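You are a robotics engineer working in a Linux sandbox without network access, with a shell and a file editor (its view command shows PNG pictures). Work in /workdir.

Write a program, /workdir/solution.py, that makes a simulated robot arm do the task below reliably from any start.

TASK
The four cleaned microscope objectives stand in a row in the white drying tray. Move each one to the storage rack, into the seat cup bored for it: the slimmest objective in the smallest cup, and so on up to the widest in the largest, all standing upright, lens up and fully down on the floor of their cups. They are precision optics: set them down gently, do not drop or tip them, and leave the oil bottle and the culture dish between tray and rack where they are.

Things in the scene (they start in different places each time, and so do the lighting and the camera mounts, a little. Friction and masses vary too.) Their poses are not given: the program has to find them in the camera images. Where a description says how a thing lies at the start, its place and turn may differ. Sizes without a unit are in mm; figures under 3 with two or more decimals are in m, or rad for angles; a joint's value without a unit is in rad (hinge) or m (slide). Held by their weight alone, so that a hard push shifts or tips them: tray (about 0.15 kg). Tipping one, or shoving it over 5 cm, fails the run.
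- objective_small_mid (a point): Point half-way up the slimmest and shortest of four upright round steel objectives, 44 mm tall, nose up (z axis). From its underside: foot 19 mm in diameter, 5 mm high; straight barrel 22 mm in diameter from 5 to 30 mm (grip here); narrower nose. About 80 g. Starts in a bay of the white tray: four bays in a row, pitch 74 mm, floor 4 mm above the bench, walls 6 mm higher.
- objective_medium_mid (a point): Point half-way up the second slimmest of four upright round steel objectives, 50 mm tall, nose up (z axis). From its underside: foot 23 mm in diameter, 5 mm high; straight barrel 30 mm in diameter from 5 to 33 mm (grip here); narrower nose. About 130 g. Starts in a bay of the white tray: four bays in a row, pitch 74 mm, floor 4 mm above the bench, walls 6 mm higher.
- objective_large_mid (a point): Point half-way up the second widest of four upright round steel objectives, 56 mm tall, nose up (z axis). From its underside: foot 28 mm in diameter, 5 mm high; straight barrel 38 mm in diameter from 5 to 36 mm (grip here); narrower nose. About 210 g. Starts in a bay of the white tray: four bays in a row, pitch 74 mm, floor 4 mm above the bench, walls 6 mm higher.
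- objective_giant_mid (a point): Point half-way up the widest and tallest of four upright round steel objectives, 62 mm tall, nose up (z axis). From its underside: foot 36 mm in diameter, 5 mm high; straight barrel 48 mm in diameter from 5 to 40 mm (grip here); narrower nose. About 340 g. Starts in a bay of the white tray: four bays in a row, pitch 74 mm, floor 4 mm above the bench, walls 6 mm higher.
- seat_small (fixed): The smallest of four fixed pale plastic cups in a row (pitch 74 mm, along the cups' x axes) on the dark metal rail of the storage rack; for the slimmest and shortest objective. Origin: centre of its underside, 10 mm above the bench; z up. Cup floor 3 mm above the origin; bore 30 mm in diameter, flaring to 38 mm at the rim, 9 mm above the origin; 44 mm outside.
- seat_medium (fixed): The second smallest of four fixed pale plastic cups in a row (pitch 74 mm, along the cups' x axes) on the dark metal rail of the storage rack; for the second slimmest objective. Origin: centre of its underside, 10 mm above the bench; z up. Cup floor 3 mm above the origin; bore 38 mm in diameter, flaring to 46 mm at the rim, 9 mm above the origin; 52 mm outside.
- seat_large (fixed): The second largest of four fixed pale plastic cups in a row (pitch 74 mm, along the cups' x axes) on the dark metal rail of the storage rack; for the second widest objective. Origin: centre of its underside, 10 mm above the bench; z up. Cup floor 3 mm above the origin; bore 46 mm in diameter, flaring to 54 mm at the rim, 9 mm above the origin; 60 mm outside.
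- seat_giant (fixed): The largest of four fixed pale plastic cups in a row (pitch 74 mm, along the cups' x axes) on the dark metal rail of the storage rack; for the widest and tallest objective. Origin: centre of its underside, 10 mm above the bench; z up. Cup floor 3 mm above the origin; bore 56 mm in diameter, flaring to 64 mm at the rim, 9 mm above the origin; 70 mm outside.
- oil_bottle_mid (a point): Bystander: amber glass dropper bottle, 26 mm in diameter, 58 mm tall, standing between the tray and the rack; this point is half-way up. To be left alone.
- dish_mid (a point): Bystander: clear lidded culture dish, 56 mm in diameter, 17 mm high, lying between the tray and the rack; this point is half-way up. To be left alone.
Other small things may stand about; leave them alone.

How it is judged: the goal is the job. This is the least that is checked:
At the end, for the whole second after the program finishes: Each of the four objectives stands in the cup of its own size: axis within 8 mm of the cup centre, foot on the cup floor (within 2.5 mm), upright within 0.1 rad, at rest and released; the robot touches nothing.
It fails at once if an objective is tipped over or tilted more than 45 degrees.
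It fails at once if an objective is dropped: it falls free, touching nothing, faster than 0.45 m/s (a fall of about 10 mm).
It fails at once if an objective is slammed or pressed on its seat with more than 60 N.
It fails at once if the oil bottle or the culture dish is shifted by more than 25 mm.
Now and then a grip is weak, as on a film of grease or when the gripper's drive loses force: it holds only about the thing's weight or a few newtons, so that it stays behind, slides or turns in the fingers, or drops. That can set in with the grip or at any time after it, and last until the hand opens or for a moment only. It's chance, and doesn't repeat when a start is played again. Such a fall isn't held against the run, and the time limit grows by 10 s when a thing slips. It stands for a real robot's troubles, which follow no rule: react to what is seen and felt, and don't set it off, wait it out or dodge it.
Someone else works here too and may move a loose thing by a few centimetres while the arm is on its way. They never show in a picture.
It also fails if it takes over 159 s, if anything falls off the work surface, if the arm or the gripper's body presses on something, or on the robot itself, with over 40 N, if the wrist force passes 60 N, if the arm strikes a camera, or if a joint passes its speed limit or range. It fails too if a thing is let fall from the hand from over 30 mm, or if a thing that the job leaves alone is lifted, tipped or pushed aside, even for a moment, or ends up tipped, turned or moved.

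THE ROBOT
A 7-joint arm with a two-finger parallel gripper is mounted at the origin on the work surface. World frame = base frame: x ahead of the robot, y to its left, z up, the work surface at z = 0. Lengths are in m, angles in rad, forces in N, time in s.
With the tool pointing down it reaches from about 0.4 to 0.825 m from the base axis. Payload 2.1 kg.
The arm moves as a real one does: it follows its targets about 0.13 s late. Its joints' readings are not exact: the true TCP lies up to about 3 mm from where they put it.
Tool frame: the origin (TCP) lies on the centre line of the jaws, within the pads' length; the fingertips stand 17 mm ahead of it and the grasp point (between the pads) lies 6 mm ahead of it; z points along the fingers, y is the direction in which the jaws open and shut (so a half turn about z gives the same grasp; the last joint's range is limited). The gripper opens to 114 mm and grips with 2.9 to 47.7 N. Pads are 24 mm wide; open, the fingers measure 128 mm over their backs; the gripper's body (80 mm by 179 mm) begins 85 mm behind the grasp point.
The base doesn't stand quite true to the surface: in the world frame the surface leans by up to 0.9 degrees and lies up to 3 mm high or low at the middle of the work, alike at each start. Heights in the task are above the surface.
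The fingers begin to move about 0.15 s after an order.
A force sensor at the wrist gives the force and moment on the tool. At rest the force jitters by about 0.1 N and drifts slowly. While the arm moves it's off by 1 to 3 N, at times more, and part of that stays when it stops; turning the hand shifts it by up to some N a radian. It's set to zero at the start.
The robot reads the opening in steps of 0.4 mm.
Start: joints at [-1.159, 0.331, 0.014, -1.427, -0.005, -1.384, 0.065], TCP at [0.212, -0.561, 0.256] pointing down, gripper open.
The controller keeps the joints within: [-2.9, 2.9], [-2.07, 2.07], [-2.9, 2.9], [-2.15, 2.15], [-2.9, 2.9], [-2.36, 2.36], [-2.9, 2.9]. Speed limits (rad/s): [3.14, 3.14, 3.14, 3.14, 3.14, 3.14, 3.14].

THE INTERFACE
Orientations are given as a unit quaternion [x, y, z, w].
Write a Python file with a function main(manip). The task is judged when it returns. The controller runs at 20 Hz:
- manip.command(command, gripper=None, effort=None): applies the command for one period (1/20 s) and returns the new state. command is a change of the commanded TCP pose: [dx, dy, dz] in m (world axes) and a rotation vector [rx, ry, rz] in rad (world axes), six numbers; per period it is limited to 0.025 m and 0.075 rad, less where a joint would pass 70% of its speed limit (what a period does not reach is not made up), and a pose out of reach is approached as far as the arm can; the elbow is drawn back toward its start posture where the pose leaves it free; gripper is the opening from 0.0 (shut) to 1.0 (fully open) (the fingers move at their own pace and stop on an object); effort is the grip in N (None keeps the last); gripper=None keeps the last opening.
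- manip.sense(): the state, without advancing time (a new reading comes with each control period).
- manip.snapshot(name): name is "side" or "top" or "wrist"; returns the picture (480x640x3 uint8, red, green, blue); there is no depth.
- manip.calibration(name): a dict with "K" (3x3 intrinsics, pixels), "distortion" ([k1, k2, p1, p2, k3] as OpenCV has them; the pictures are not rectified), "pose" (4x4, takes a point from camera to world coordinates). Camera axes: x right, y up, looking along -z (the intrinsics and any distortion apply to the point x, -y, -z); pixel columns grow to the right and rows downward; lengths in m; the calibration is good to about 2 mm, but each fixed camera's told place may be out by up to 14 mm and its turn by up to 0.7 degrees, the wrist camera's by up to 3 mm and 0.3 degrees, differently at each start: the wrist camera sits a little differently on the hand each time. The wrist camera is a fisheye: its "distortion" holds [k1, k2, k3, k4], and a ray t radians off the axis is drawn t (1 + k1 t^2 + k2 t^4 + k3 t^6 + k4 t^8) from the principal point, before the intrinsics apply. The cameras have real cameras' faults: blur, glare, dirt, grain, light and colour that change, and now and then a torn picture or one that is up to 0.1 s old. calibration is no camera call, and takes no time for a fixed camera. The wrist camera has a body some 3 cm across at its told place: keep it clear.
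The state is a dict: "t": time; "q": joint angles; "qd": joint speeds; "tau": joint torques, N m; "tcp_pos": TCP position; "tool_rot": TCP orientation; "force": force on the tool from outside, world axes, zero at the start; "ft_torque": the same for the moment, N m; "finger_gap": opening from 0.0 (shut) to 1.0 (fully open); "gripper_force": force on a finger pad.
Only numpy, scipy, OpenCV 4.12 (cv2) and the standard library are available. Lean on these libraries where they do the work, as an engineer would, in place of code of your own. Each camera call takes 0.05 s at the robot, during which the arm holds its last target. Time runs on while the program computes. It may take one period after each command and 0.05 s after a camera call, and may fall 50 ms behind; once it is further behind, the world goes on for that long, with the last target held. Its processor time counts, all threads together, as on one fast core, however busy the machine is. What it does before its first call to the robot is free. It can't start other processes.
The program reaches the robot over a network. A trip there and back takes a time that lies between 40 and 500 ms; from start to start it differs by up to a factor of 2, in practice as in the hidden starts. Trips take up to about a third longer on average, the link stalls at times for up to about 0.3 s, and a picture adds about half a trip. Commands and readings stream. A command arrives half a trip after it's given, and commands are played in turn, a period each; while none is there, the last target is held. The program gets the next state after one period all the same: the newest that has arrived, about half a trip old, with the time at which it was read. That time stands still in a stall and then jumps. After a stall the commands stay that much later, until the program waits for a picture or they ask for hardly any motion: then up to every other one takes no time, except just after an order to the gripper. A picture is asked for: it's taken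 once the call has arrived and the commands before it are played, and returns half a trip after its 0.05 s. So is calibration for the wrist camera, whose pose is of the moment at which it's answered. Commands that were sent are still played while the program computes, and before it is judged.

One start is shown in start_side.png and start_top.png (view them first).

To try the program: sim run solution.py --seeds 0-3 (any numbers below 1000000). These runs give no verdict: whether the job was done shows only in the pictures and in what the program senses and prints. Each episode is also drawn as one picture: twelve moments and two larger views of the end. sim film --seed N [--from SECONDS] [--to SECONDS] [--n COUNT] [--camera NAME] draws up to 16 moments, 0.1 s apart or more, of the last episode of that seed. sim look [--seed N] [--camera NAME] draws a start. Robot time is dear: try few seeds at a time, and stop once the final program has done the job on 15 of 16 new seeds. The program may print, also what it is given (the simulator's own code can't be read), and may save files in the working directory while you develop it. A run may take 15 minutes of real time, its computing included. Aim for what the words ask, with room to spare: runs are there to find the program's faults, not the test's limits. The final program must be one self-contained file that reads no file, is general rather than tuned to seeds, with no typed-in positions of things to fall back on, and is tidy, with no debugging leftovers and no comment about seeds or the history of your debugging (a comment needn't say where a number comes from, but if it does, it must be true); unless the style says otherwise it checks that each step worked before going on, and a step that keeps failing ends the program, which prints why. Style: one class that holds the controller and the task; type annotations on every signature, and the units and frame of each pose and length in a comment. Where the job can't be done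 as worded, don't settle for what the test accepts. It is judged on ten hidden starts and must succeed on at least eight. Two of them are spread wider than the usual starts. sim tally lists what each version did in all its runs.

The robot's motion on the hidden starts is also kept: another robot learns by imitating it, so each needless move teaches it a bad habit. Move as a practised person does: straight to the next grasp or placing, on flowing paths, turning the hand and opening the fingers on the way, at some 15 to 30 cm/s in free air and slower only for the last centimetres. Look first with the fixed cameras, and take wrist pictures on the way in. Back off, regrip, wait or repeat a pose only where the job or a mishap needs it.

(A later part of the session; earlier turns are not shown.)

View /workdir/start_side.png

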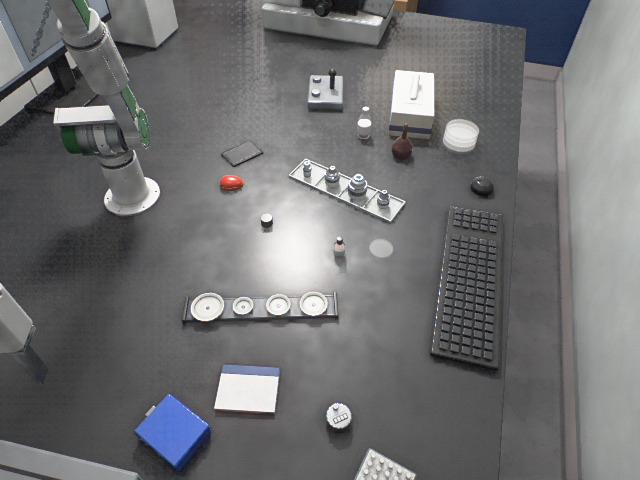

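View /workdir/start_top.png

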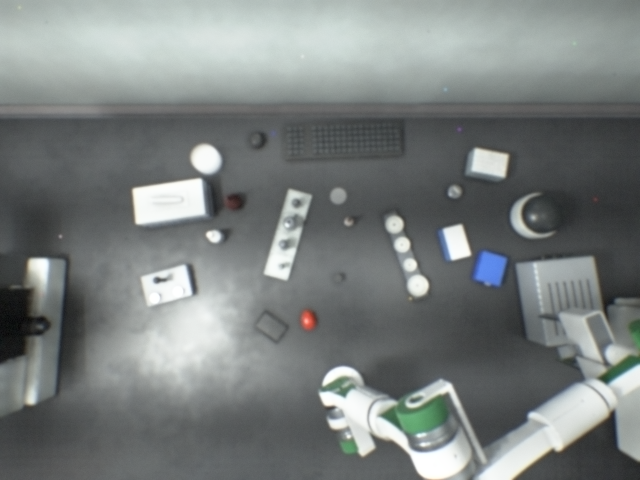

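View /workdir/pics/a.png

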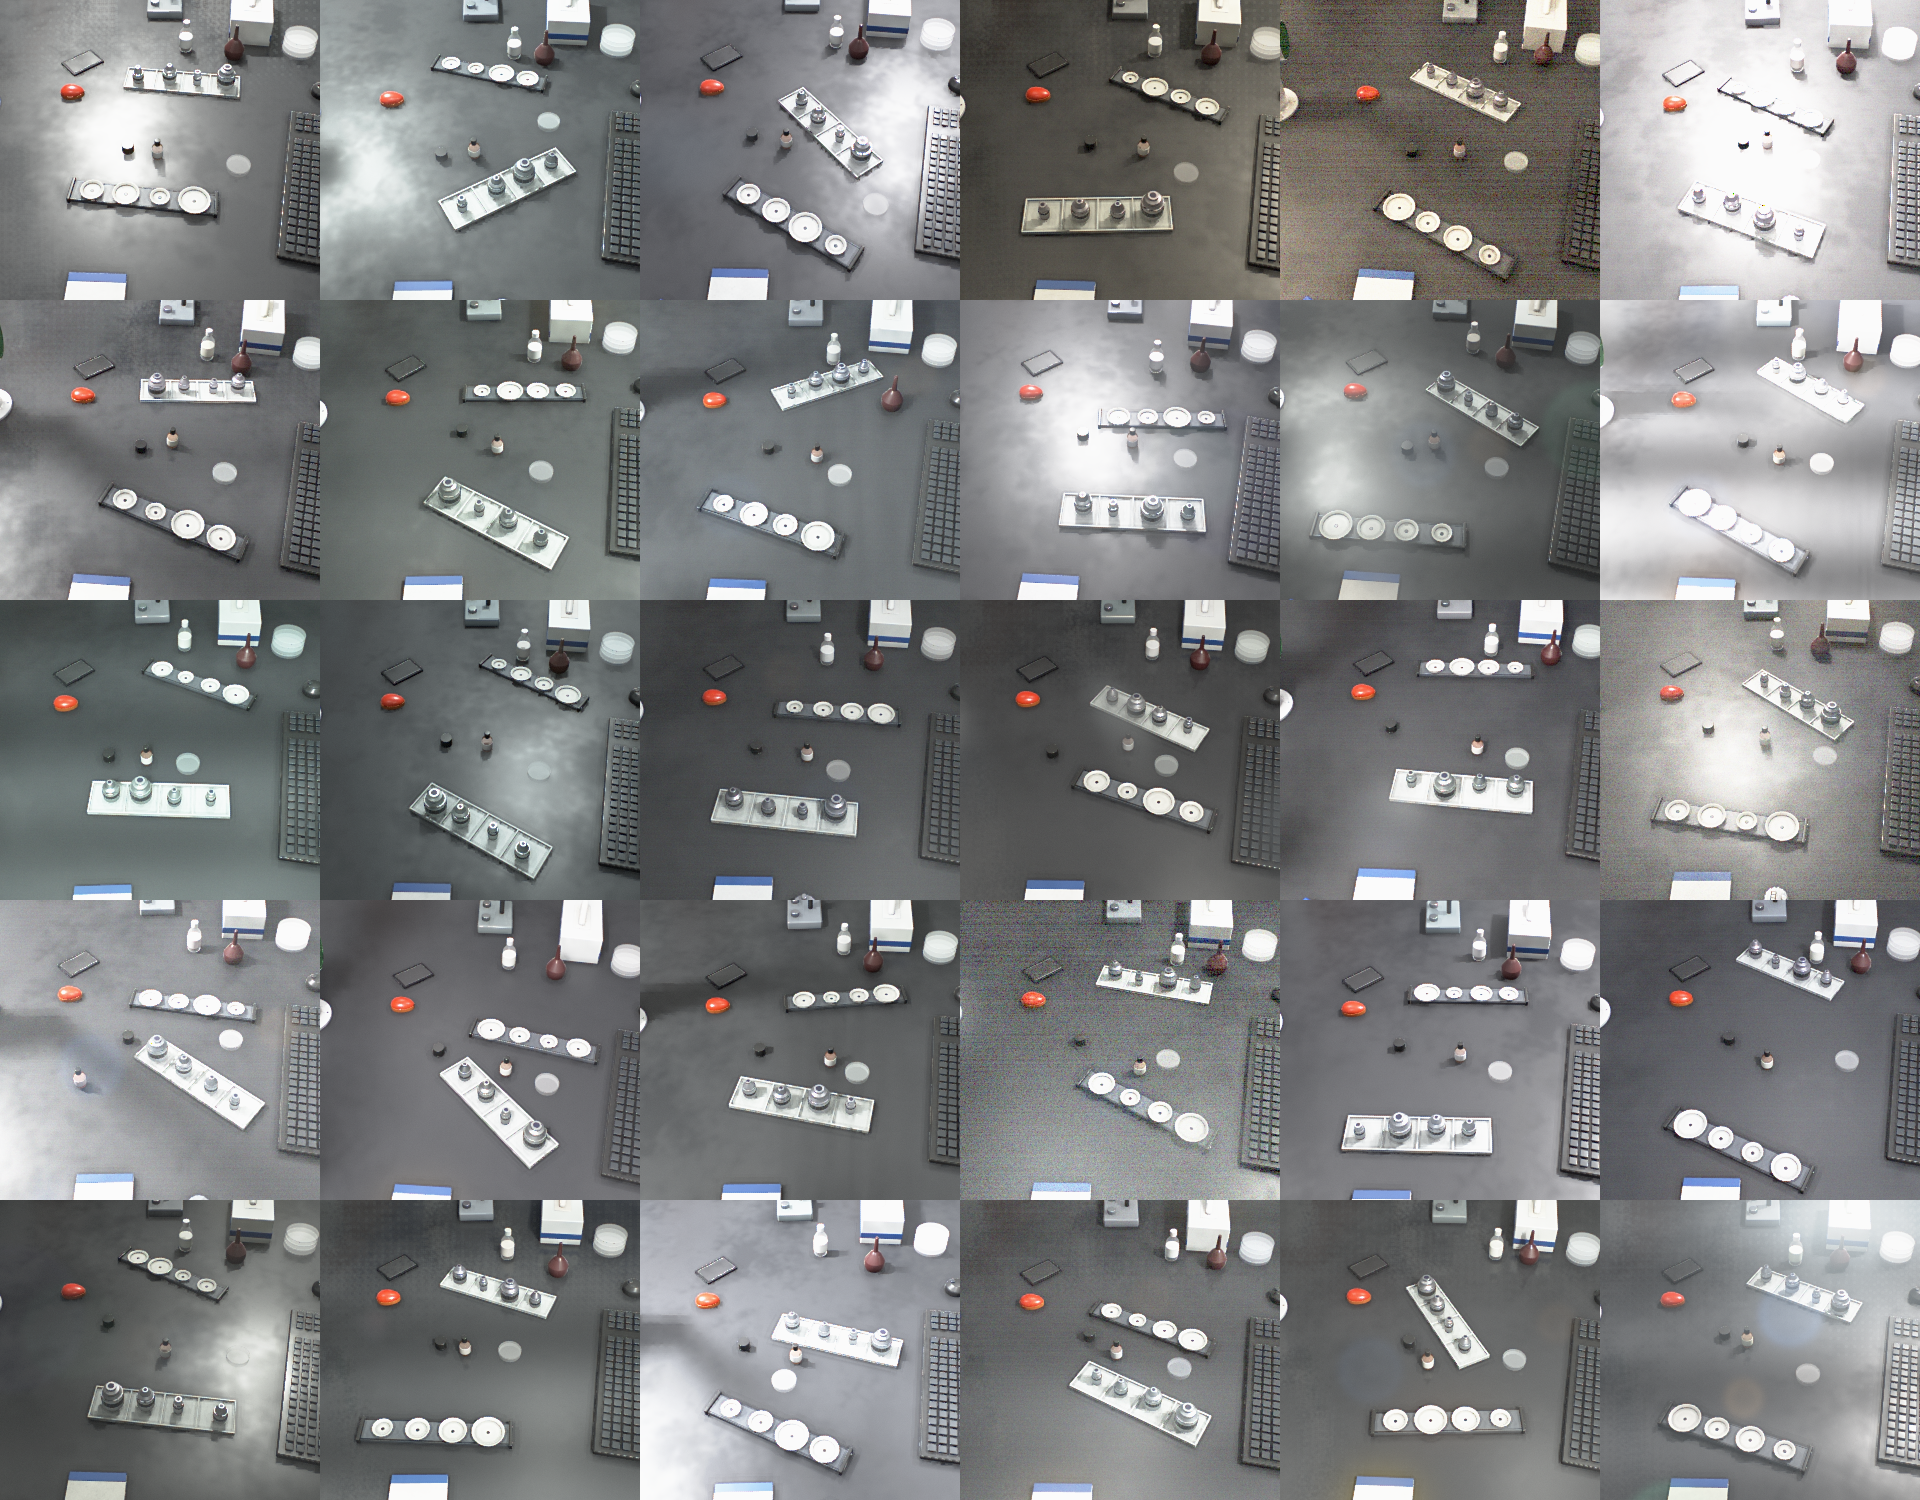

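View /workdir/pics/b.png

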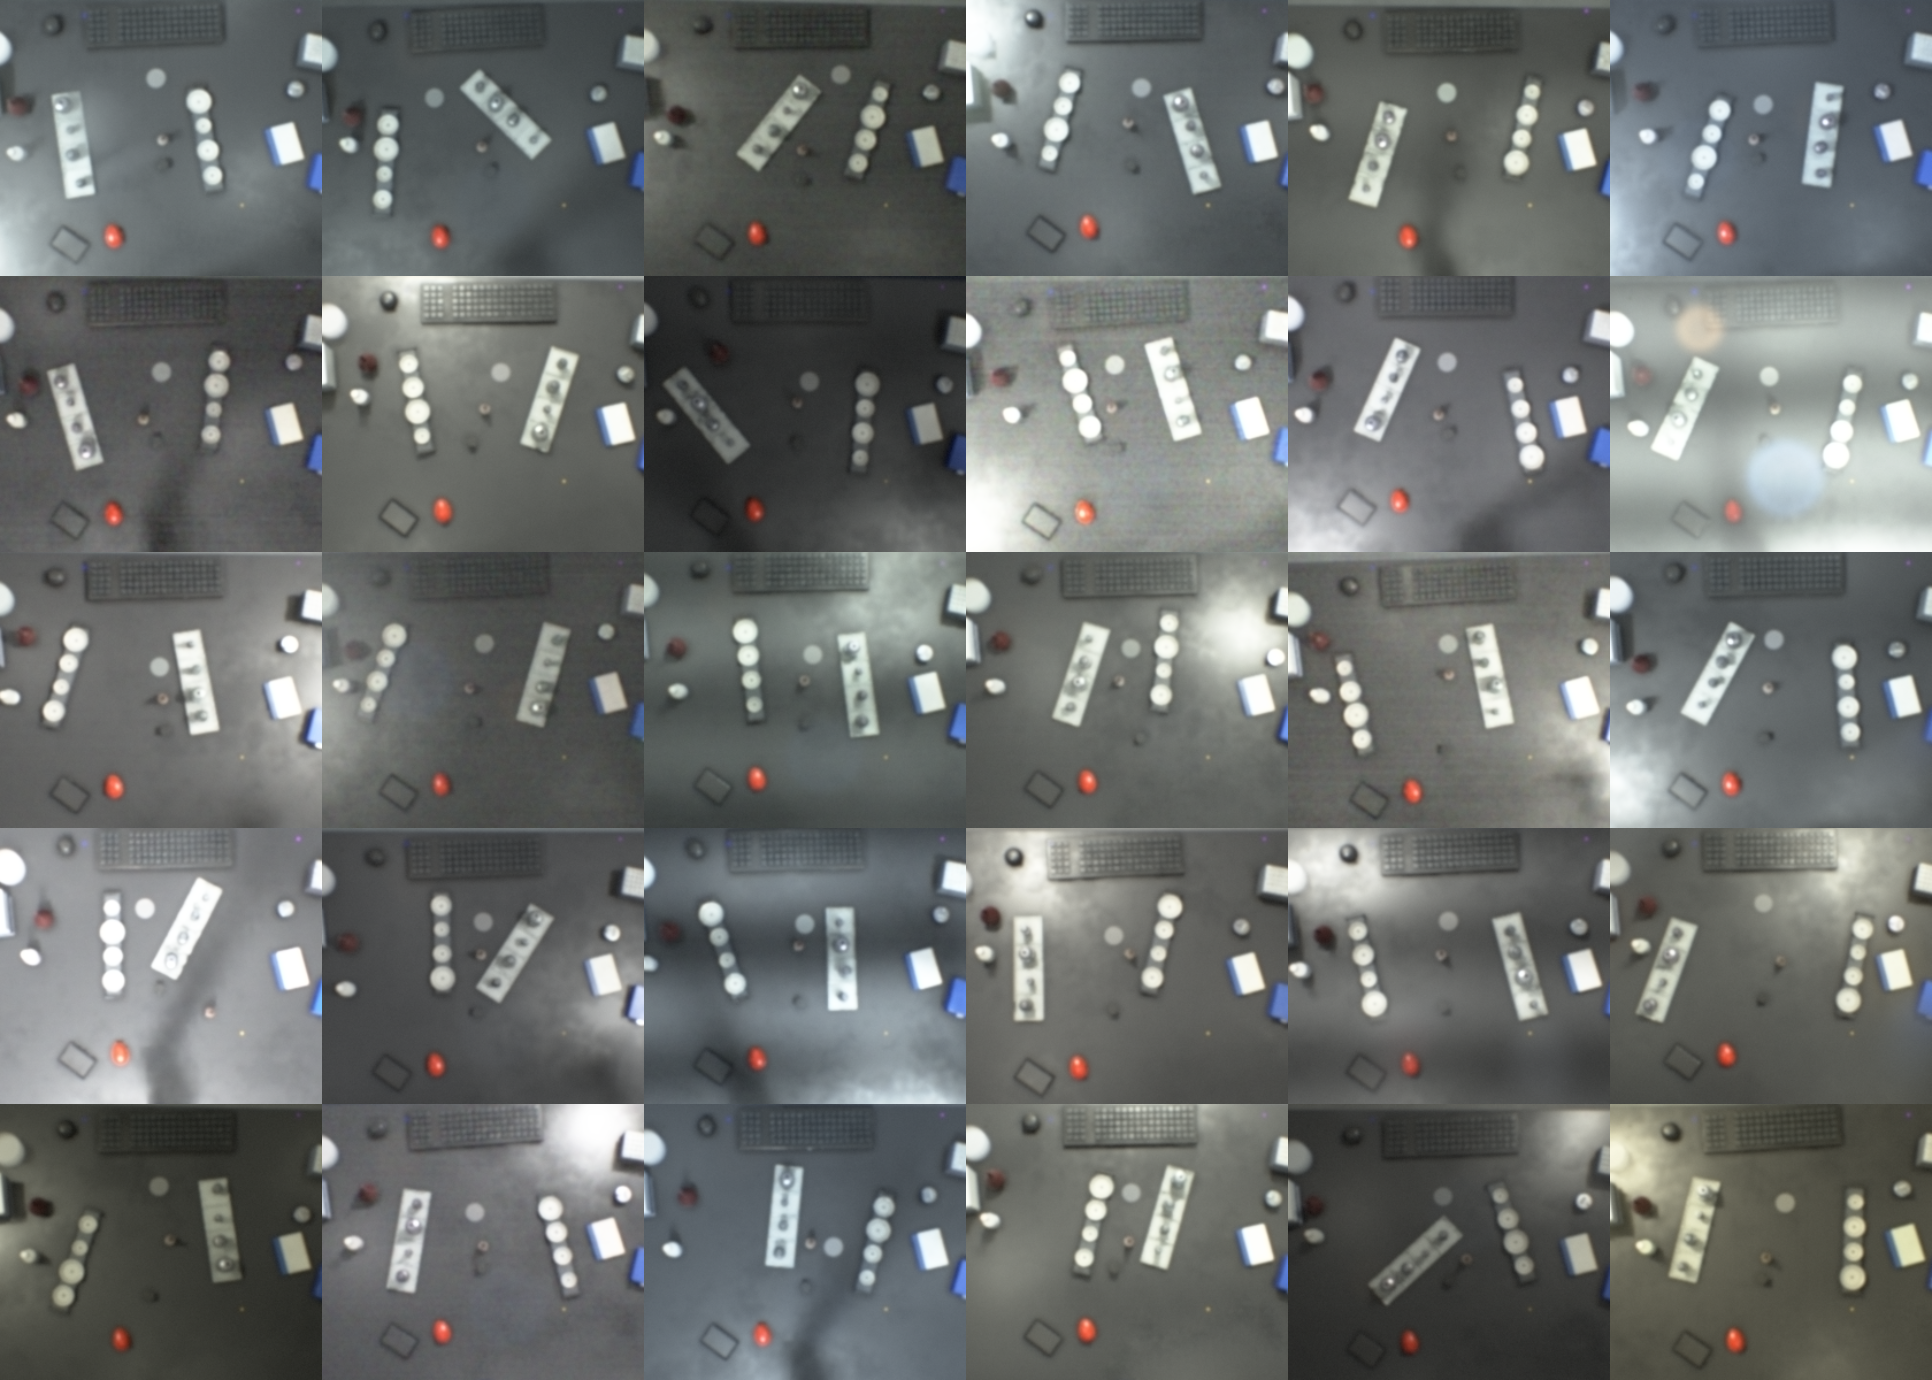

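```bash
cd /workdir; cat > dev/u.py <<'E'
import numpy as np, cv2, pickle
np.set_printoptions(precision=4,suppress=True)
def ray(c,uv):
    p=cv2.fisheye.undistortPoints(np.array([[uv]],float),c['K'],c['distortion'])[0,0]
    d=c['pose'][:3,:3]@np.array([p[0],-p[1],-1]); return c['pose'][:3,3],d/np.linalg.norm(d)
def tri(obs):
    A=0;b=0
    for c,uv in obs:
        o,d=ray(c,uv);M=np.eye(3)-np.outer(d,d);A=A+M;b=b+M@o
    return np.linalg.solve(A,b)
def proj(c,P):
    T=np.linalg.inv(c['pose']); p=(P@T[:3,:3].T+T[:3,3])*[1,-1,-1]
    return cv2.fisheye.distortPoints((p[...,:2]/p[...,2:]).reshape(1,-1,2),c['K'],c['distortion']).reshape(P.shape[:-1]+(2,))
def rect(c,im,ctr,yaw,z,hx,hy,res):
    a,b=np.meshgrid(np.arange(-hx,hx,res),np.arange(-hy,hy,res))
    P=np.stack([ctr[0]+a*np.cos(yaw)-b*np.sin(yaw),ctr[1]+a*np.sin(yaw)+b*np.cos(yaw),a*0+z],-1)
    return cv2.remap(im,proj(c,P).astype('f4'),None,cv2.INTER_CUBIC)
E
cat > dev/t.py <<'E'
from u import *
l,s=pickle.load(open('data/p1.pkl','rb'));C=[x[1] for x in s]
print('blower',tri([(C[3],(198,177)),(C[4],(175,87)),(C[5],(150,68))]))
print('bottle',tri([(C[3],(209,257)),(C[4],(178,187)),(C[5],(148,188))]))
print('giant',tri([(C[0],(316,134)),(C[1],(313.5,105)),(C[2],(313.7,279.7))]))
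print('large',tri([(C[0],(318,190)),(C[1],(318.5,188.7)),(C[2],(319,345))]))
print('cup',tri([(C[3],(309,245)),(C[4],(311,188)),(C[5],(309,187))]))
print('endplate',tri([(C[3],(285,146)),(C[4],(284,87)),(C[5],(277,67))]))
o=[rect(C[i],s[i][0],(.585,-.078),np.radians(42),.010,.18,.06,.00025) for i in (0,1)]+[rect(C[i],s[i][0],(.445,.29),np.radians(-4),.019,.18,.06,.00025) for i in (3,5)]
cv2.imwrite('pics/a.png',np.vstack(o)[...,::-1])
cv2.imwrite('pics/b.png',cv2.resize((255*(s[3][0][260:400,90:520,::-1]/255)**.5).astype('u1'),None,fx=3.5,fy=3.5,interpolation=cv2.INTER_CUBIC))
E
python3 dev/t.py
```

View /workdir/pics/a.png

View /workdir/pics/film_2_1.png

```text
blower [0.5772 0.379  0.106 ]
bottle [0.4939 0.3851 0.092 ]
giant [ 0.6145 -0.0509  0.0664]
large [ 0.5639 -0.1012  0.0607]
cup [0.4818 0.2828 0.0104]
endplate [ 0.6192  0.3081 -0.0178]
```

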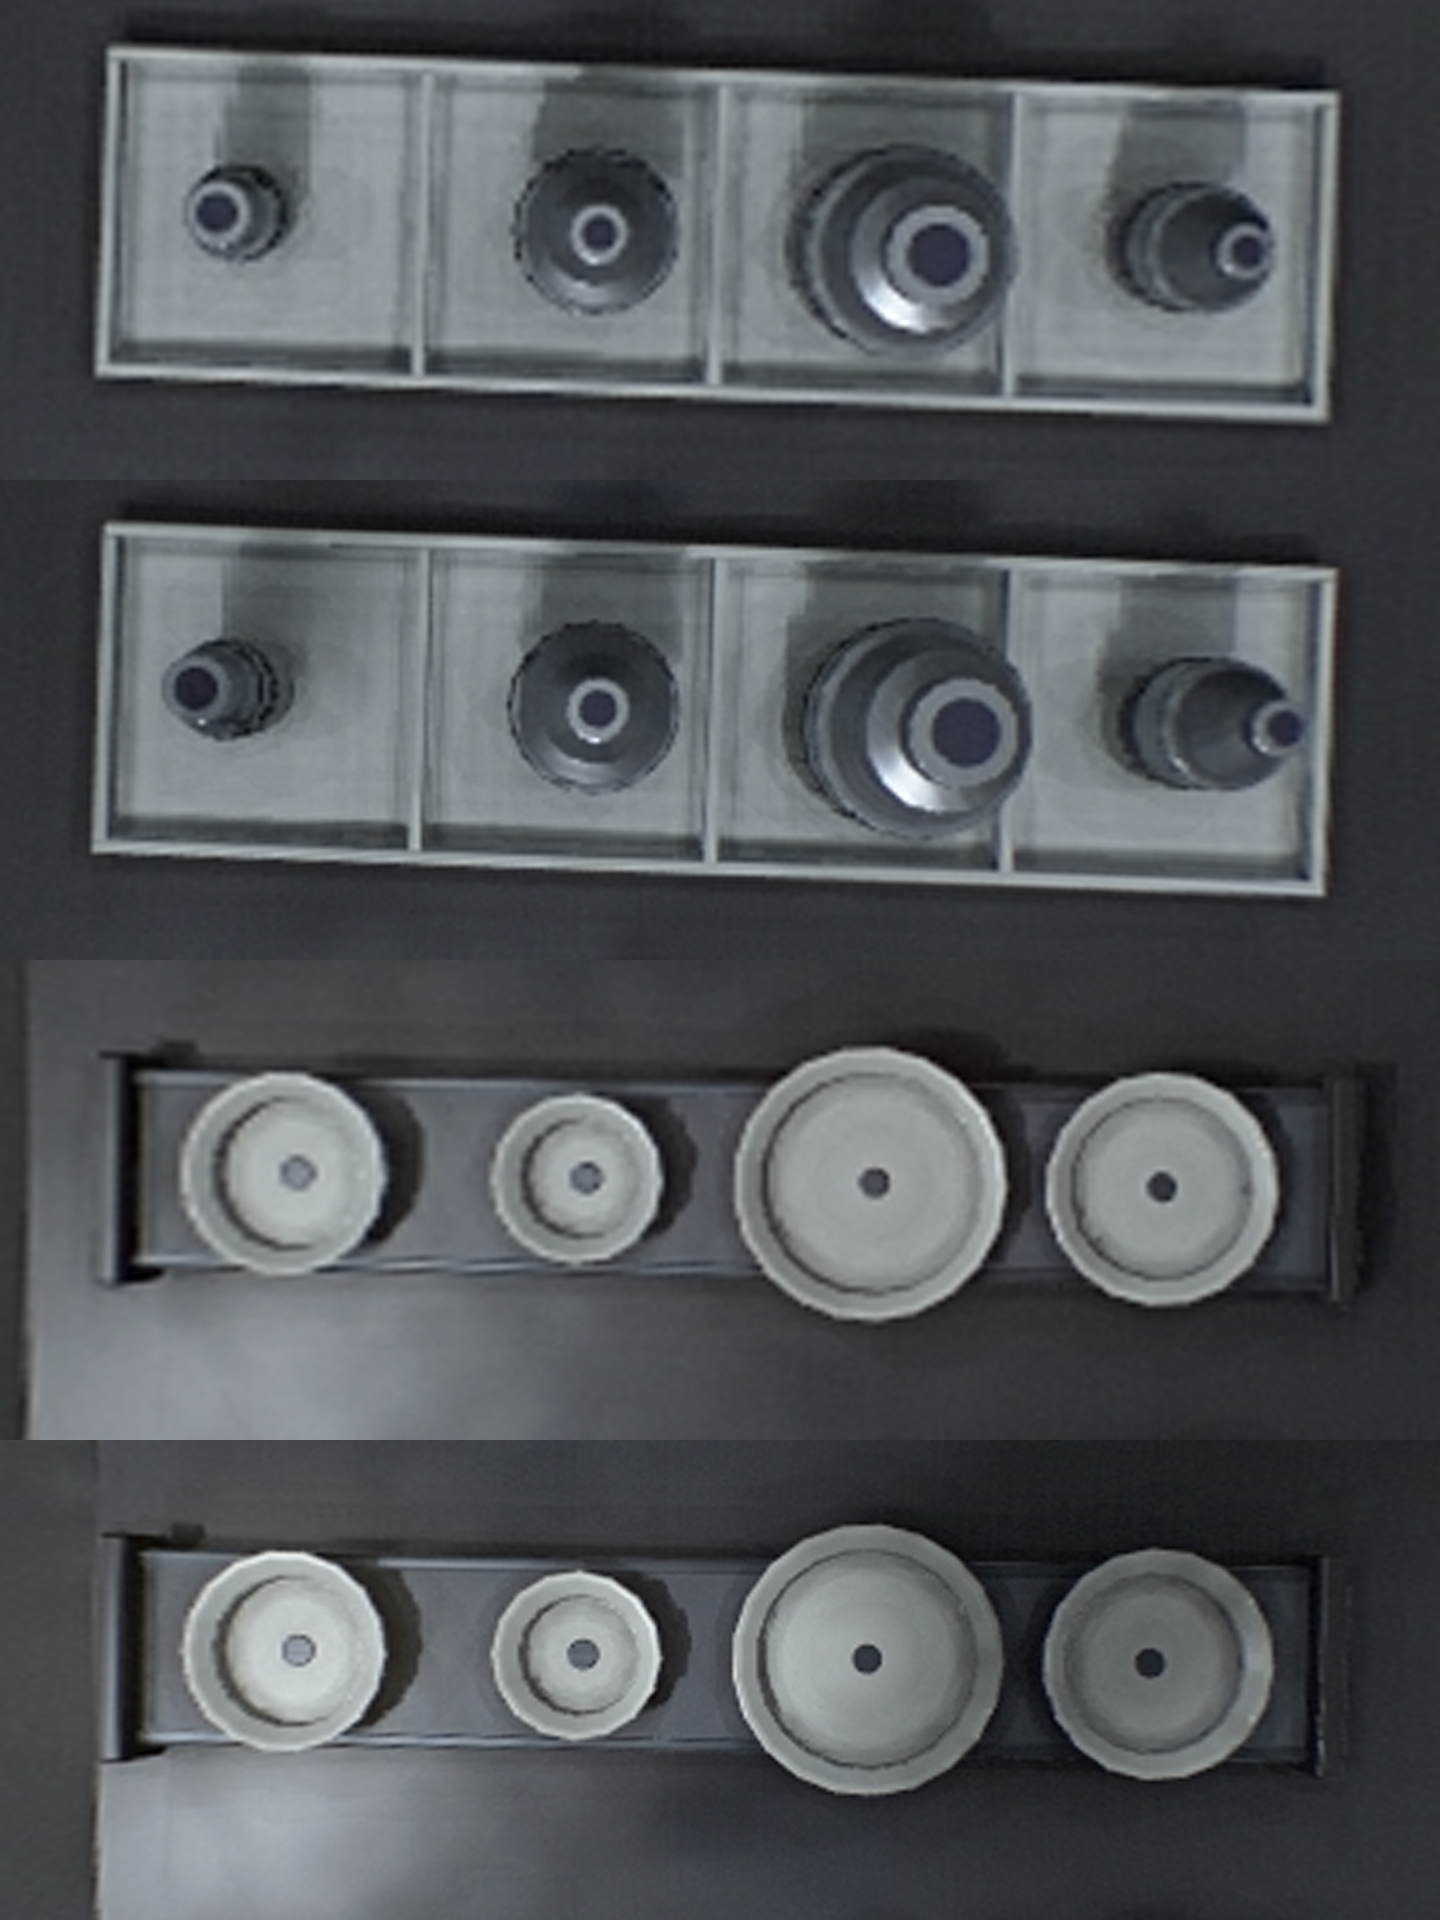

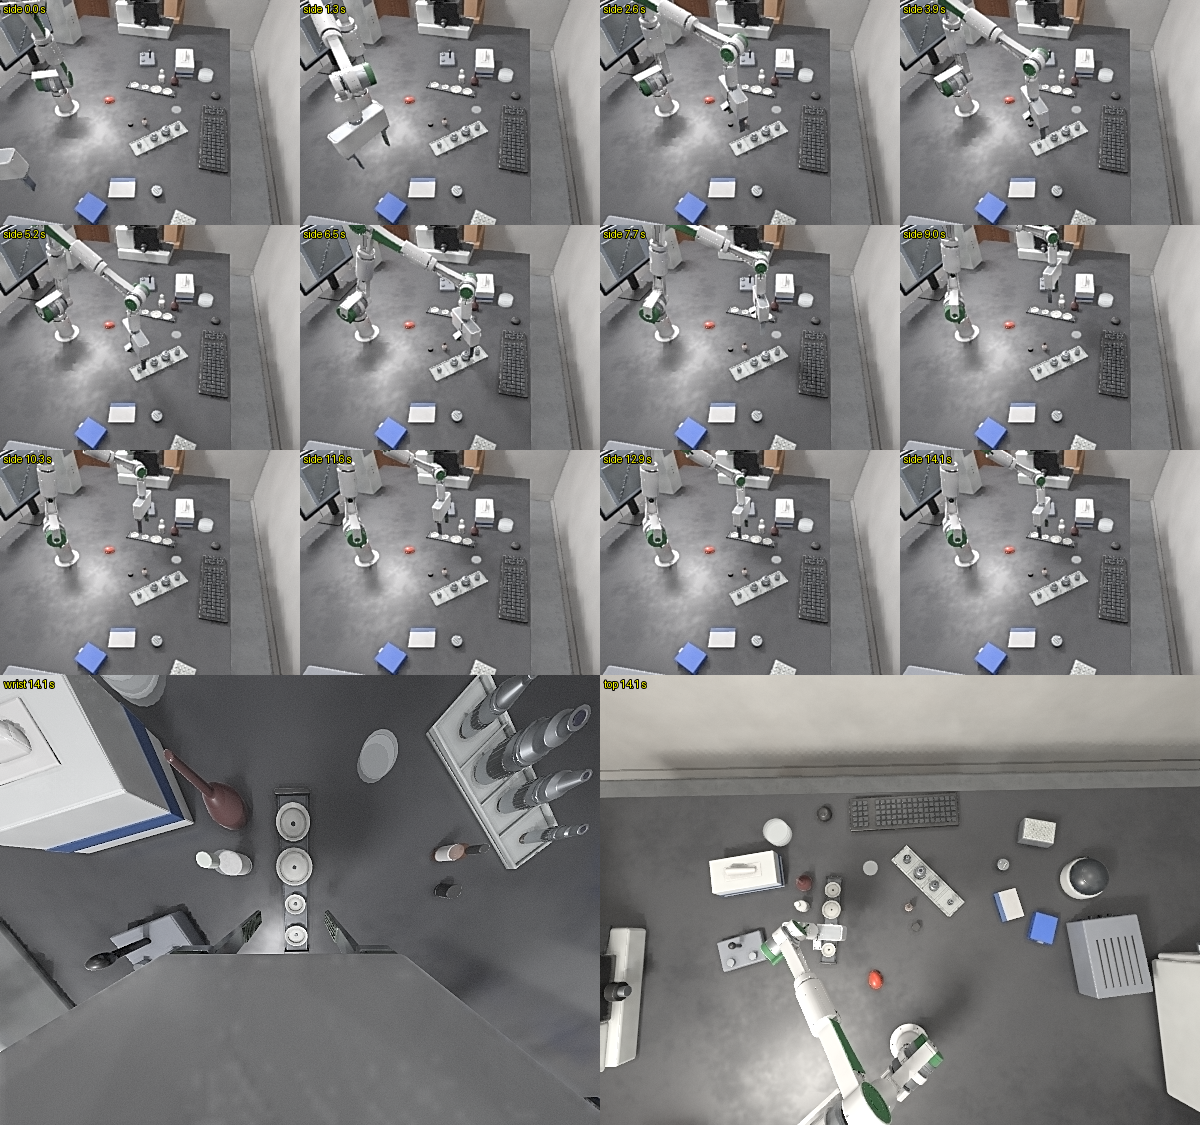

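```bash
cd /workdir; cat > dev/vis.py <<'E'
from __future__ import annotations

import itertools
from typing import Any, Callable, Optional, Sequence

import cv2
import numpy as np
from scipy.optimize import linear_sum_assignment, minimize
from scipy.spatial.transform import Rotation

Array = np.ndarray
# A picture's edge field ("edges") with its camera's "K", "distortion" and "pose" (camera to world, m).
View = dict[str, Any]
# An outline is an n x 7 array: point (m), unit tangent and polarity of each edge sample. Polarity is
# +1 where, seen from above, the bright side lies left of the tangent, -1 right, 0 either.

# Objectives and cups, slimmest first. Lengths in m; heights above the objective's underside.
NAMES = ("small", "medium", "large", "giant")
BARREL_RADIUS = (0.011, 0.015, 0.019, 0.024)
BARREL_BOTTOM = 0.005
BARREL_TOP = (0.030, 0.033, 0.036, 0.040)
HEIGHT = (0.044, 0.050, 0.056, 0.062)
LENS_RADIUS = (0.0047, 0.0037, 0.0040, 0.0066)
TIP_RADIUS = (0.0068, 0.0058, 0.0066, 0.0103)
CUP_RADIUS = (0.0215, 0.0255, 0.0295, 0.0345)

# Tray and rack. Lengths in m; heights above the bench.
SLOTS = 0.074 * (np.arange(4) - 1.5)  # bays and cups along their row, from its middle
TRAY_HALF = (0.1537, 0.041)
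TRAY_FLOOR, TRAY_RIM = 0.004, 0.010
CUP_FLOOR, CUP_RIM = 0.013, 0.019


def make_view(picture: Array, calibration: dict[str, Any]) -> View:
    """Turn a picture into its gradient field, scaled by the local contrast so that lighting drops out."""
    grey = cv2.GaussianBlur(cv2.cvtColor(picture, cv2.COLOR_RGB2GRAY).astype(np.float32), (0, 0), 0.7)
    gx, gy = (cv2.Scharr(grey, cv2.CV_32F, dx, 1 - dx, scale=1 / 32) for dx in (1, 0))
    power = gx * gx + gy * gy
    contrast = np.sqrt(cv2.GaussianBlur(power, (0, 0), 2.5) + 4 * np.median(power[::4, ::4]) + 0.5)
    return {**calibration, "edges": cv2.merge([gx / contrast, gy / contrast])}


def project(view: View, points: Array) -> Array:
    """Pixels (column, row) at which world points (m) appear."""
    pose, k, intrinsics = view["pose"], view["distortion"], view["K"]
    local = ((points.reshape(-1, 3) - pose[:3, 3]) @ (pose[:3, :3] * (1, -1, -1)))
    plane = local[:, :2] / np.maximum(local[:, 2:], 1e-3)
    if len(k) == 4:
        pixels = cv2.fisheye.distortPoints(plane[None], intrinsics, k)
    elif np.any(k):
        pixels = cv2.projectPoints(local, np.zeros(3), np.zeros(3), intrinsics, k)[0]
    else:
        pixels = plane * np.diag(intrinsics)[:2] + intrinsics[:2, 2]
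    return pixels.reshape(*points.shape[:-1], 2).astype(np.float32)


def ring(radius: float, centre: Sequence[float], polarity: int, count: int) -> Array:
    """Outline of a level circle (m, in the frame of centre); polarity +1 is bright inside."""
    angle = np.linspace(0, 2 * np.pi, count, endpoint=False)
    cos, sin, zero = np.cos(angle), np.sin(angle), np.zeros(count)
    return np.c_[radius * np.c_[cos, sin, zero] + centre, -sin, cos, zero, zero + polarity]


def tray_outline() -> Array:
    """Outer edge of the tray's rim (m; origin on the bench under its middle, x along the row)."""
    corners = np.array([(1, -1, 1), (1, 1, 1), (-1, 1, 1), (-1, -1, 1)]) * (*TRAY_HALF, TRAY_RIM)
    sides = []
    for start, end, count in zip(corners, np.roll(corners, -1, 0), (24, 50, 24, 50)):
        tangent = (end - start) / np.linalg.norm(end - start)
        sides.append(np.c_[np.linspace(start, end, count + 2)[1:-1], np.tile((*tangent, 1), (count, 1))])
    return np.vstack(sides)


def rack_outline(sizes: Sequence[int]) -> Array:
    """Rims of the cups, given in row order (m; origin on the bench under the middle, x along the row)."""
    return np.vstack([ring(CUP_RADIUS[size], (x, 0, CUP_RIM), 1, 40) for size, x in zip(sizes, SLOTS)])


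def objective_outline(size: int, eye: Array) -> Array:
    """Silhouette and lens of an objective seen from eye (m; origin on its underside, z along its axis)."""
    parts = [ring(LENS_RADIUS[size], (0, 0, HEIGHT[size]), -1, 28),
             ring(TIP_RADIUS[size], (0, 0, HEIGHT[size]), 0, 20)]
    radius = BARREL_RADIUS[size]
    for height, side in ((BARREL_BOTTOM, 1), (BARREL_TOP[size], -1)):
        rim = ring(radius, (0, 0, height), 0, 48)
        parts.append(rim[side * (rim[:, :2] @ eye[:2] - radius ** 2) > 0])
    reach = np.hypot(*eye[:2])
    if reach > 2 * radius:
        for side in (-1, 1):
            angle = np.arctan2(eye[1], eye[0]) + side * np.arccos(radius / reach)
            flank = np.tile((radius * np.cos(angle), radius * np.sin(angle), 0, 0, 0, 1, 0), (8, 1))
            flank[:, 2] = np.linspace(BARREL_BOTTOM, BARREL_TOP[size], 8)
            parts.append(flank)
    return np.vstack(parts)


def turn(yaw: float) -> Array:
    """Matrix of a turn by yaw (rad) about z."""
    return cv2.Rodrigues(np.array([0.0, 0.0, yaw]))[0]


def slot(row: Array, index: int, height: float) -> Array:
    """World point (m) height above the bench in a bay or cup of the row at world (x, y, z, yaw)."""
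    return row[:3] + turn(row[3]) @ (SLOTS[index], 0, height)


def support(view: View, outline: Array, rotation: Array, origins: Array) -> Array:
    """How well the picture's edges bear out an outline, turned by rotation, at each world origin (m)."""
    origins = np.atleast_2d(origins)
    points, tangents = outline[:, :3] @ rotation.T, outline[:, 3:6] @ rotation.T
    middle = points + origins.mean(0)
    pixels = project(view, np.concatenate([[middle, middle + 1e-3 * tangents], points + origins[:, None]]))
    along = pixels[1] - pixels[0]
    along /= np.linalg.norm(along, axis=1, keepdims=True) + 1e-9
    edges = cv2.remap(view["edges"], pixels[2:], None, cv2.INTER_CUBIC if len(origins) == 1 else cv2.INTER_LINEAR)
    across = edges[..., 0] * along[:, 1] - edges[..., 1] * along[:, 0]
    askew = edges[..., 0] * along[:, 0] + edges[..., 1] * along[:, 1]
    polarity = outline[:, 6]
    clean = np.abs(across) - np.abs(askew)
    return np.where(polarity == 0, clean, np.maximum(clean, 0) * np.sign(across) * polarity).mean(1)


def climb(score: Callable[[Array], float], start: Array, steps: Sequence[float]) -> tuple[Array, float]:
    """The nearest maximum of score, and its value; steps gives the scale of each parameter."""
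    steps = np.asarray(steps)
    simplex = np.vstack([np.zeros(len(steps)), np.eye(len(steps))])
    best = minimize(lambda x: -score(start + x * steps), simplex[0], method="Nelder-Mead",
                    options={"initial_simplex": simplex, "xatol": 0.1, "fatol": 2e-3, "maxfev": 160})
    return start + best.x * steps, -best.fun


def grid(centre: Array, half: Sequence[float], step: float) -> Array:
    """Level grid of world points (m) about centre, half wide in x and y; rows run along x."""
    x, y = (step * np.arange(-round(h / step), round(h / step) + 1) for h in half)
    return centre + np.stack(np.broadcast_arrays(x, y[:, None], 0.0), -1)


def search_row(view: View, outline: Array, centre: Array, half: Sequence[float], yaws: Array, step: float) -> Array:
    """World (x, y, z, yaw) of the best match of a flat outline within half (m) of centre, in steps (m)."""
    margin = np.linalg.norm(outline[:, :2], axis=1).max() + step
    plane = grid(centre + (0, 0, outline[0, 2]), np.add(half, margin), step)
    pixels = project(view, plane)
    slopes = np.gradient(pixels, axis=(1, 0))
    pitch = float(np.median(np.abs(slopes[0][::8, ::8]).sum(-1)))
    edges = cv2.remap(cv2.GaussianBlur(view["edges"], (0, 0), 0.5 * pitch + 0.1), pixels, None, cv2.INTER_LINEAR)
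    field = np.dstack([(edges * s).sum(-1) / (np.linalg.norm(s, axis=-1) + 1e-6) for s in slopes])
    reach = round(margin / step)
    found = []
    for yaw in yaws:
        rotation = turn(yaw)
        cells = np.rint((outline[:, :3] @ rotation.T)[:, :2] / step).astype(int) + reach
        template = np.zeros((2 * reach + 1, 2 * reach + 1, 2), np.float32)
        np.add.at(template, (cells[:, 1], cells[:, 0]), (outline[:, 3:6] @ turn(yaw + np.pi / 2).T)[:, :2])
        _, peak, _, (column, line) = cv2.minMaxLoc(cv2.matchTemplate(field, template, cv2.TM_CCORR))
        origin = np.r_[plane[line + reach, column + reach, :2], centre[2]]
        found.append((peak, np.r_[origin, yaw]))
    return max(found, key=lambda item: item[0])[1]


def fit_row(view: View, outline: Array, row: Array, lift: float) -> tuple[Array, float]:
    """Refined world (x, y, z, yaw) of a row, and its support; lift (m) is how unsure its height is."""
    return climb(lambda p: support(view, outline, turn(p[3]), p[:3])[0], row, (0.002, 0.002, lift, 0.015))


def find_objective(view: View, size: int, near: Array, half: float, step: float=0.0012) -> tuple[Array, float]:
    """World point (m) under an upright objective within half (m) of near, at its height, and the support."""
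    outline = objective_outline(size, view["pose"][:3, 3] - near)
    places = grid(near, (half, half), step).reshape(-1, 3)
    scores = support(view, outline, np.eye(3), places)
    return places[scores.argmax()], scores.max()
E
cat > dev/t.py <<'E'
from vis import *
import pickle,glob,time
cv2.setNumThreads(1)
np.set_printoptions(precision=3,suppress=True,linewidth=200)
d=pickle.load(open(glob.glob('data/p0*')[0],'rb'))
yaws=np.radians(np.arange(-90,90,4.))
anyr=np.vstack([rack_outline([k]*4) for k in range(4)])
for s in range(30):
  for n in('top','side'):
    t=time.process_time()
    v=make_view(cv2.imread(f'data/look/{n}_{s}.png')[...,::-1].copy(),d[n][0])
    tr,a=fit_row(v,tray_outline(),search_row(v,tray_outline(),np.array([.53,0,0]),(.22,.45),yaws,.005),.01)
    r=search_row(v,anyr,np.array([.53,0,0]),(.22,.45),yaws,.005)
    t1=time.process_time()
    S=np.array([[support(v,ring(CUP_RADIUS[k],(0,0,0),1,40),np.eye(3),grid(slot(r,i,CUP_RIM),(.012,.012),.002).reshape(-1,3)).max() for k in range(4)] for i in range(4)])
    o=linear_sum_assignment(-S)[1]
    r,b=fit_row(v,rack_outline(o),r,.01)
    S=np.array([[find_objective(v,k,slot(tr,i,TRAY_FLOOR),.014,.002)[1] for k in range(4)] for i in range(4)])
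    q=sorted([(S[range(4),p].sum(),p) for p in itertools.permutations(range(4))])[::-1]
    print(s,n[0],tr,'%.2f'%a,r,'%.2f'%b,o,q[0][1],'%.2f %.2f'%(q[0][0],q[0][0]-q[1][0]),'t %.2f %.2f'%(t1-t,time.process_time()-t1))
E
OPENBLAS_NUM_THREADS=1 python3 dev/t.py
```

```text
0 t [0.487 0.262 0.044 0.147] 1.37 [ 0.497 -0.124  0.028  0.143] 1.43 [1 2 0 3] (1, 2, 0, 3) 2.01 0.13 t 0.27 0.04
0 s [0.5   0.228 0.011 0.088] 1.06 [ 0.636 -0.111 -0.003  1.089] 0.50 [2 3 0 1] (1, 2, 0, 3) 1.70 0.12 t 0.28 0.04
1 t [ 0.575 -0.062  0.011  0.764] 1.30 [ 0.438  0.298  0.002 -0.067] 1.39 [1 0 3 2] (0, 2, 3, 1) 2.49 0.12 t 0.27 0.04
1 s [ 0.589 -0.09  -0.003  0.747] 1.57 [ 0.453  0.267 -0.001 -0.077] 1.69 [1 0 3 2] (0, 2, 3, 1) 2.43 0.26 t 0.27 0.04
2 t [ 0.551  0.082  0.017 -0.681] 1.31 [ 0.529 -0.188 -0.003 -0.344] 1.37 [1 2 3 0] (1, 2, 0, 3) 2.14 0.15 t 0.27 0.04
2 s [ 0.553  0.076 -0.004 -0.689] 1.19 [ 0.533 -0.2    0.005 -0.35 ] 1.77 [1 2 3 0] (3, 1, 0, 2) 1.84 0.06 t 0.27 0.04
3 t [ 0.49  -0.185  0.026  0.256] 1.36 [ 0.565  0.205  0.015 -0.277] 1.37 [0 3 1 2] (0, 3, 1, 2) 1.95 0.03 t 0.27 0.04
3 s [ 0.496 -0.188 -0.001  0.248] 1.21 [ 0.576  0.195  0.011 -0.292] 1.77 [0 3 1 2] (0, 2, 1, 3) 2.49 0.34 t 0.26 0.04
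4 t [ 0.46   0.218  0.007 -0.308] 1.35 [ 0.533 -0.221 -0.    -0.264] 1.39 [3 1 2 0] (0, 1, 3, 2) 2.31 0.06 t 0.26 0.04
4 s [ 0.507  0.217 -0.01  -0.361] 1.28 [ 0.56  -0.209 -0.017 -0.306] 1.74 [3 1 2 0] (0, 2, 3, 1) 1.47 0.01 t 0.26 0.04
5 t [ 0.51  -0.147  0.024 -0.17 ] 1.31 [ 0.482  0.192  0.017 -0.326] 1.41 [0 3 1 2] (1, 2, 3, 0) 2.33 0.19 t 0.25 0.04
5 s [ 0.528 -0.188  0.    -0.159] 1.07 [0.748 0.391 0.    1.291] 0.23 [2 1 0 3] (1, 3, 2, 0) 1.60 0.00 t 0.25 0.03
6 t [0.499 0.259 0.034 0.29 ] 1.38 [ 0.546 -0.154  0.023 -0.15 ] 1.37 [1 0 3 2] (2, 1, 0, 3) 1.94 0.02 t 0.26 0.04
6 s [ 0.54   0.236 -0.02   0.205] 1.44 [ 0.573 -0.184 -0.004 -0.202] 1.77 [1 0 3 2] (2, 1, 0, 3) 1.52 0.02 t 0.26 0.04
7 t [ 0.54  -0.19   0.036 -0.348] 1.36 [0.548 0.207 0.015 0.178] 1.40 [0 3 2 1] (3, 0, 2, 1) 2.28 0.23 t 0.25 0.04
7 s [ 0.578 -0.184  0.001 -0.298] 1.74 [ 0.561  0.221 -0.012  0.222] 1.71 [0 3 2 1] (3, 0, 2, 1) 2.59 0.32 t 0.26 0.04
8 t [0.503 0.295 0.045 0.678] 1.36 [ 0.479 -0.167  0.011 -0.138] 1.36 [0 2 1 3] (0, 3, 2, 1) 2.16 0.00 t 0.27 0.04
8 s [0.519 0.236 0.004 0.655] 1.21 [ 0.484 -0.198 -0.02  -0.138] 1.75 [0 2 1 3] (0, 3, 2, 1) 1.66 0.02 t 0.27 0.04
9 t [ 0.575 -0.131  0.024  0.263] 1.33 [ 0.574  0.151 -0.013  0.295] 1.01 [3 2 0 1] (2, 0, 3, 1) 2.05 0.11 t 0.27 0.04
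9 s [ 0.57  -0.165 -0.002  0.18 ] 1.34 [0.579 0.11  0.004 0.195] 1.22 [2 1 3 0] (2, 0, 3, 1) 2.04 0.08 t 0.27 0.05
10 t [ 0.579  0.187  0.026 -0.421] 1.46 [ 0.478 -0.216 -0.     0.183] 1.41 [3 2 1 0] (3, 0, 1, 2) 2.01 0.13 t 0.26 0.04
10 s [ 0.566  0.147  0.006 -0.474] 1.47 [ 0.453 -0.238 -0.004  0.147] 1.69 [3 2 1 0] (3, 0, 1, 2) 1.75 0.07 t 0.26 0.04
11 t [ 0.525  0.26   0.016 -0.43 ] 1.31 [ 0.48  -0.206  0.028 -0.271] 1.14 [3 2 0 1] (0, 2, 3, 1) 1.75 0.00 t 0.25 0.04
11 s [ 0.568  0.243 -0.013 -0.469] 1.24 [ 0.505 -0.211 -0.016 -0.312] 1.17 [3 2 0 1] (0, 2, 1, 3) 1.43 0.04 t 0.26 0.04
12 t [ 0.524 -0.096  0.025  0.151] 1.39 [ 0.55   0.29   0.021 -0.293] 1.40 [2 0 1 3] (2, 3, 1, 0) 1.71 0.07 t 0.24 0.04
12 s [ 0.533 -0.137 -0.008  0.208] 1.29 [ 0.538  0.253 -0.011 -0.259] 1.62 [2 0 1 3] (2, 3, 1, 0) 3.11 0.58 t 0.25 0.04
13 t [ 0.545 -0.174  0.024 -0.314] 1.31 [ 0.568  0.308  0.01  -0.351] 1.35 [0 2 1 3] (3, 2, 0, 1) 1.73 0.06 t 0.24 0.03
13 s [ 0.55  -0.204 -0.007 -0.321] 1.69 [ 0.572  0.283 -0.021 -0.381] 1.71 [0 2 1 3] (3, 2, 0, 1) 2.02 0.11 t 0.29 0.05
14 t [ 0.515 -0.15   0.023  0.091] 1.36 [0.569 0.169 0.025 0.116] 1.40 [0 1 2 3] (2, 1, 0, 3) 2.07 0.08 t 0.27 0.03
14 s [ 0.514 -0.178 -0.     0.114] 1.63 [ 0.559  0.152 -0.017  0.111] 1.76 [0 1 2 3] (2, 1, 0, 3) 3.00 0.37 t 0.24 0.04
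15 t [ 0.555  0.142  0.013 -0.324] 1.43 [ 0.594 -0.11   0.008 -0.145] 1.40 [2 0 3 1] (2, 3, 1, 0) 1.78 0.05 t 0.24 0.04
15 s [ 0.54   0.122 -0.004 -0.327] 1.57 [ 0.582 -0.116 -0.016 -0.141] 1.82 [2 0 3 1] (1, 3, 2, 0) 2.34 0.28 t 0.26 0.04
16 t [ 0.543 -0.115  0.02   0.169] 1.38 [ 0.469  0.294 -0.003  0.245] 1.41 [1 3 2 0] (0, 3, 1, 2) 2.14 0.08 t 0.25 0.04
16 s [ 0.578 -0.112  0.007  0.117] 1.37 [ 0.519  0.307 -0.008  0.187] 1.63 [1 3 2 0] (0, 3, 1, 2) 2.54 0.46 t 0.25 0.04
17 t [ 0.552  0.161  0.036 -0.507] 1.40 [ 0.483 -0.218  0.02   0.032] 1.42 [1 2 0 3] (0, 1, 2, 3) 2.20 0.13 t 0.24 0.03
17 s [ 0.552  0.161  0.01  -0.483] 1.45 [ 0.485 -0.209 -0.005  0.007] 0.57 [1 2 0 3] (0, 1, 2, 3) 1.83 0.04 t 0.25 0.04
18 t [ 0.61  -0.072  0.045 -0.505] 1.46 [0.572 0.15  0.001 0.012] 1.04 [3 2 0 1] (1, 3, 2, 0) 2.04 0.03 t 0.27 0.04
18 s [ 0.603 -0.075  0.009 -0.459] 1.54 [0.545 0.155 0.001 0.046] 1.47 [2 1 3 0] (3, 2, 1, 0) 2.64 0.21 t 0.26 0.03
19 t [ 0.541 -0.091  0.017 -0.598] 1.38 [0.578 0.128 0.009 0.008] 1.39 [3 1 0 2] (0, 2, 1, 3) 1.82 0.01 t 0.25 0.04
19 s [ 0.571 -0.141 -0.018 -0.637] 1.70 [ 0.615  0.082 -0.036 -0.062] 1.74 [3 1 0 2] (1, 2, 0, 3) 3.16 0.48 t 0.27 0.04
20 t [ 0.523 -0.102  0.021 -0.002] 1.39 [0.555 0.246 0.034 0.326] 1.39 [2 0 1 3] (0, 2, 3, 1) 2.02 0.02 t 0.26 0.04
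20 s [ 0.54  -0.143 -0.01   0.017] 1.61 [ 0.566  0.219 -0.03   0.33 ] 1.74 [2 0 1 3] (1, 2, 3, 0) 2.31 0.30 t 0.27 0.04
21 t [0.5   0.294 0.036 0.019] 1.42 [ 0.571 -0.097  0.018 -0.274] 1.43 [2 0 1 3] (2, 0, 3, 1) 1.68 0.09 t 0.25 0.03
21 s [ 0.531  0.241 -0.003 -0.029] 1.39 [ 0.593 -0.143 -0.008 -0.298] 1.70 [2 0 1 3] (2, 0, 3, 1) 1.72 0.11 t 0.24 0.04
22 t [ 0.495 -0.198  0.045  0.225] 1.35 [0.501 0.25  0.025 0.224] 1.40 [3 0 2 1] (0, 3, 2, 1) 1.88 0.09 t 0.24 0.03
22 s [ 0.511 -0.225 -0.014  0.206] 1.69 [ 0.516  0.229 -0.038  0.199] 1.66 [3 0 2 1] (0, 3, 2, 1) 2.56 0.20 t 0.24 0.04
23 t [ 0.499  0.316  0.013 -0.348] 1.38 [ 0.503 -0.248 -0.003 -0.245] 1.41 [3 1 0 2] (3, 0, 2, 1) 1.83 0.06 t 0.25 0.04
23 s [ 0.505  0.291 -0.002 -0.341] 1.39 [ 0.462  0.271 -0.001 -0.262] 0.24 [0 3 1 2] (2, 0, 3, 1) 1.98 0.06 t 0.26 0.04
24 t [ 0.534 -0.168  0.028  0.106] 1.34 [ 0.454  0.258  0.016 -0.331] 1.36 [2 3 0 1] (3, 2, 0, 1) 1.88 0.09 t 0.26 0.03
24 s [0.707 0.105 0.003 1.25 ] 0.30 [ 0.462  0.266  0.001 -0.337] 1.70 [2 3 0 1] (3, 0, 2, 1) 0.61 0.03 t 0.25 0.03
25 t [ 0.514  0.228  0.006 -0.17 ] 1.36 [ 0.492 -0.222  0.001  0.203] 1.39 [0 1 2 3] (2, 0, 3, 1) 2.04 0.04 t 0.24 0.04
25 s [ 0.492  0.208 -0.006 -0.188] 1.42 [ 0.464 -0.232 -0.014  0.192] 1.81 [0 1 2 3] (2, 0, 3, 1) 2.44 0.34 t 0.25 0.04
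26 t [ 0.582  0.066  0.022 -0.114] 1.41 [ 0.499 -0.205  0.002 -0.273] 1.39 [0 1 3 2] (2, 1, 0, 3) 2.57 0.18 t 0.24 0.04
26 s [ 0.578  0.048 -0.001 -0.074] 1.30 [ 0.508 -0.224 -0.005 -0.222] 1.61 [0 1 3 2] (2, 1, 0, 3) 1.90 0.06 t 0.25 0.04
27 t [ 0.576 -0.116  0.019 -0.306] 1.41 [ 0.564  0.107  0.007 -0.249] 1.44 [1 0 2 3] (0, 1, 2, 3) 1.62 0.02 t 0.26 0.04
27 s [ 0.577 -0.137  0.003 -0.277] 1.72 [ 0.555  0.092 -0.011 -0.23 ] 1.72 [1 0 2 3] (2, 0, 1, 3) 2.14 0.03 t 0.26 0.04
28 t [ 0.451  0.106  0.015 -0.846] 1.35 [ 0.533 -0.183  0.005  0.284] 1.35 [1 3 2 0] (3, 2, 0, 1) 1.78 0.08 t 0.26 0.04
28 s [ 0.489  0.098 -0.009 -0.857] 1.57 [ 0.566 -0.182 -0.014  0.253] 1.75 [1 3 2 0] (3, 2, 0, 1) 2.68 0.30 t 0.27 0.04
29 t [ 0.543  0.23   0.03  -0.236] 1.32 [ 0.501 -0.234  0.037 -0.087] 1.39 [3 1 2 0] (3, 1, 0, 2) 1.84 0.01 t 0.27 0.04
29 s [ 0.559  0.221 -0.013 -0.273] 1.48 [ 0.506 -0.237 -0.005 -0.111] 1.81 [3 1 2 0] (1, 2, 0, 3) 1.75 0.06 t 0.27 0.04
```

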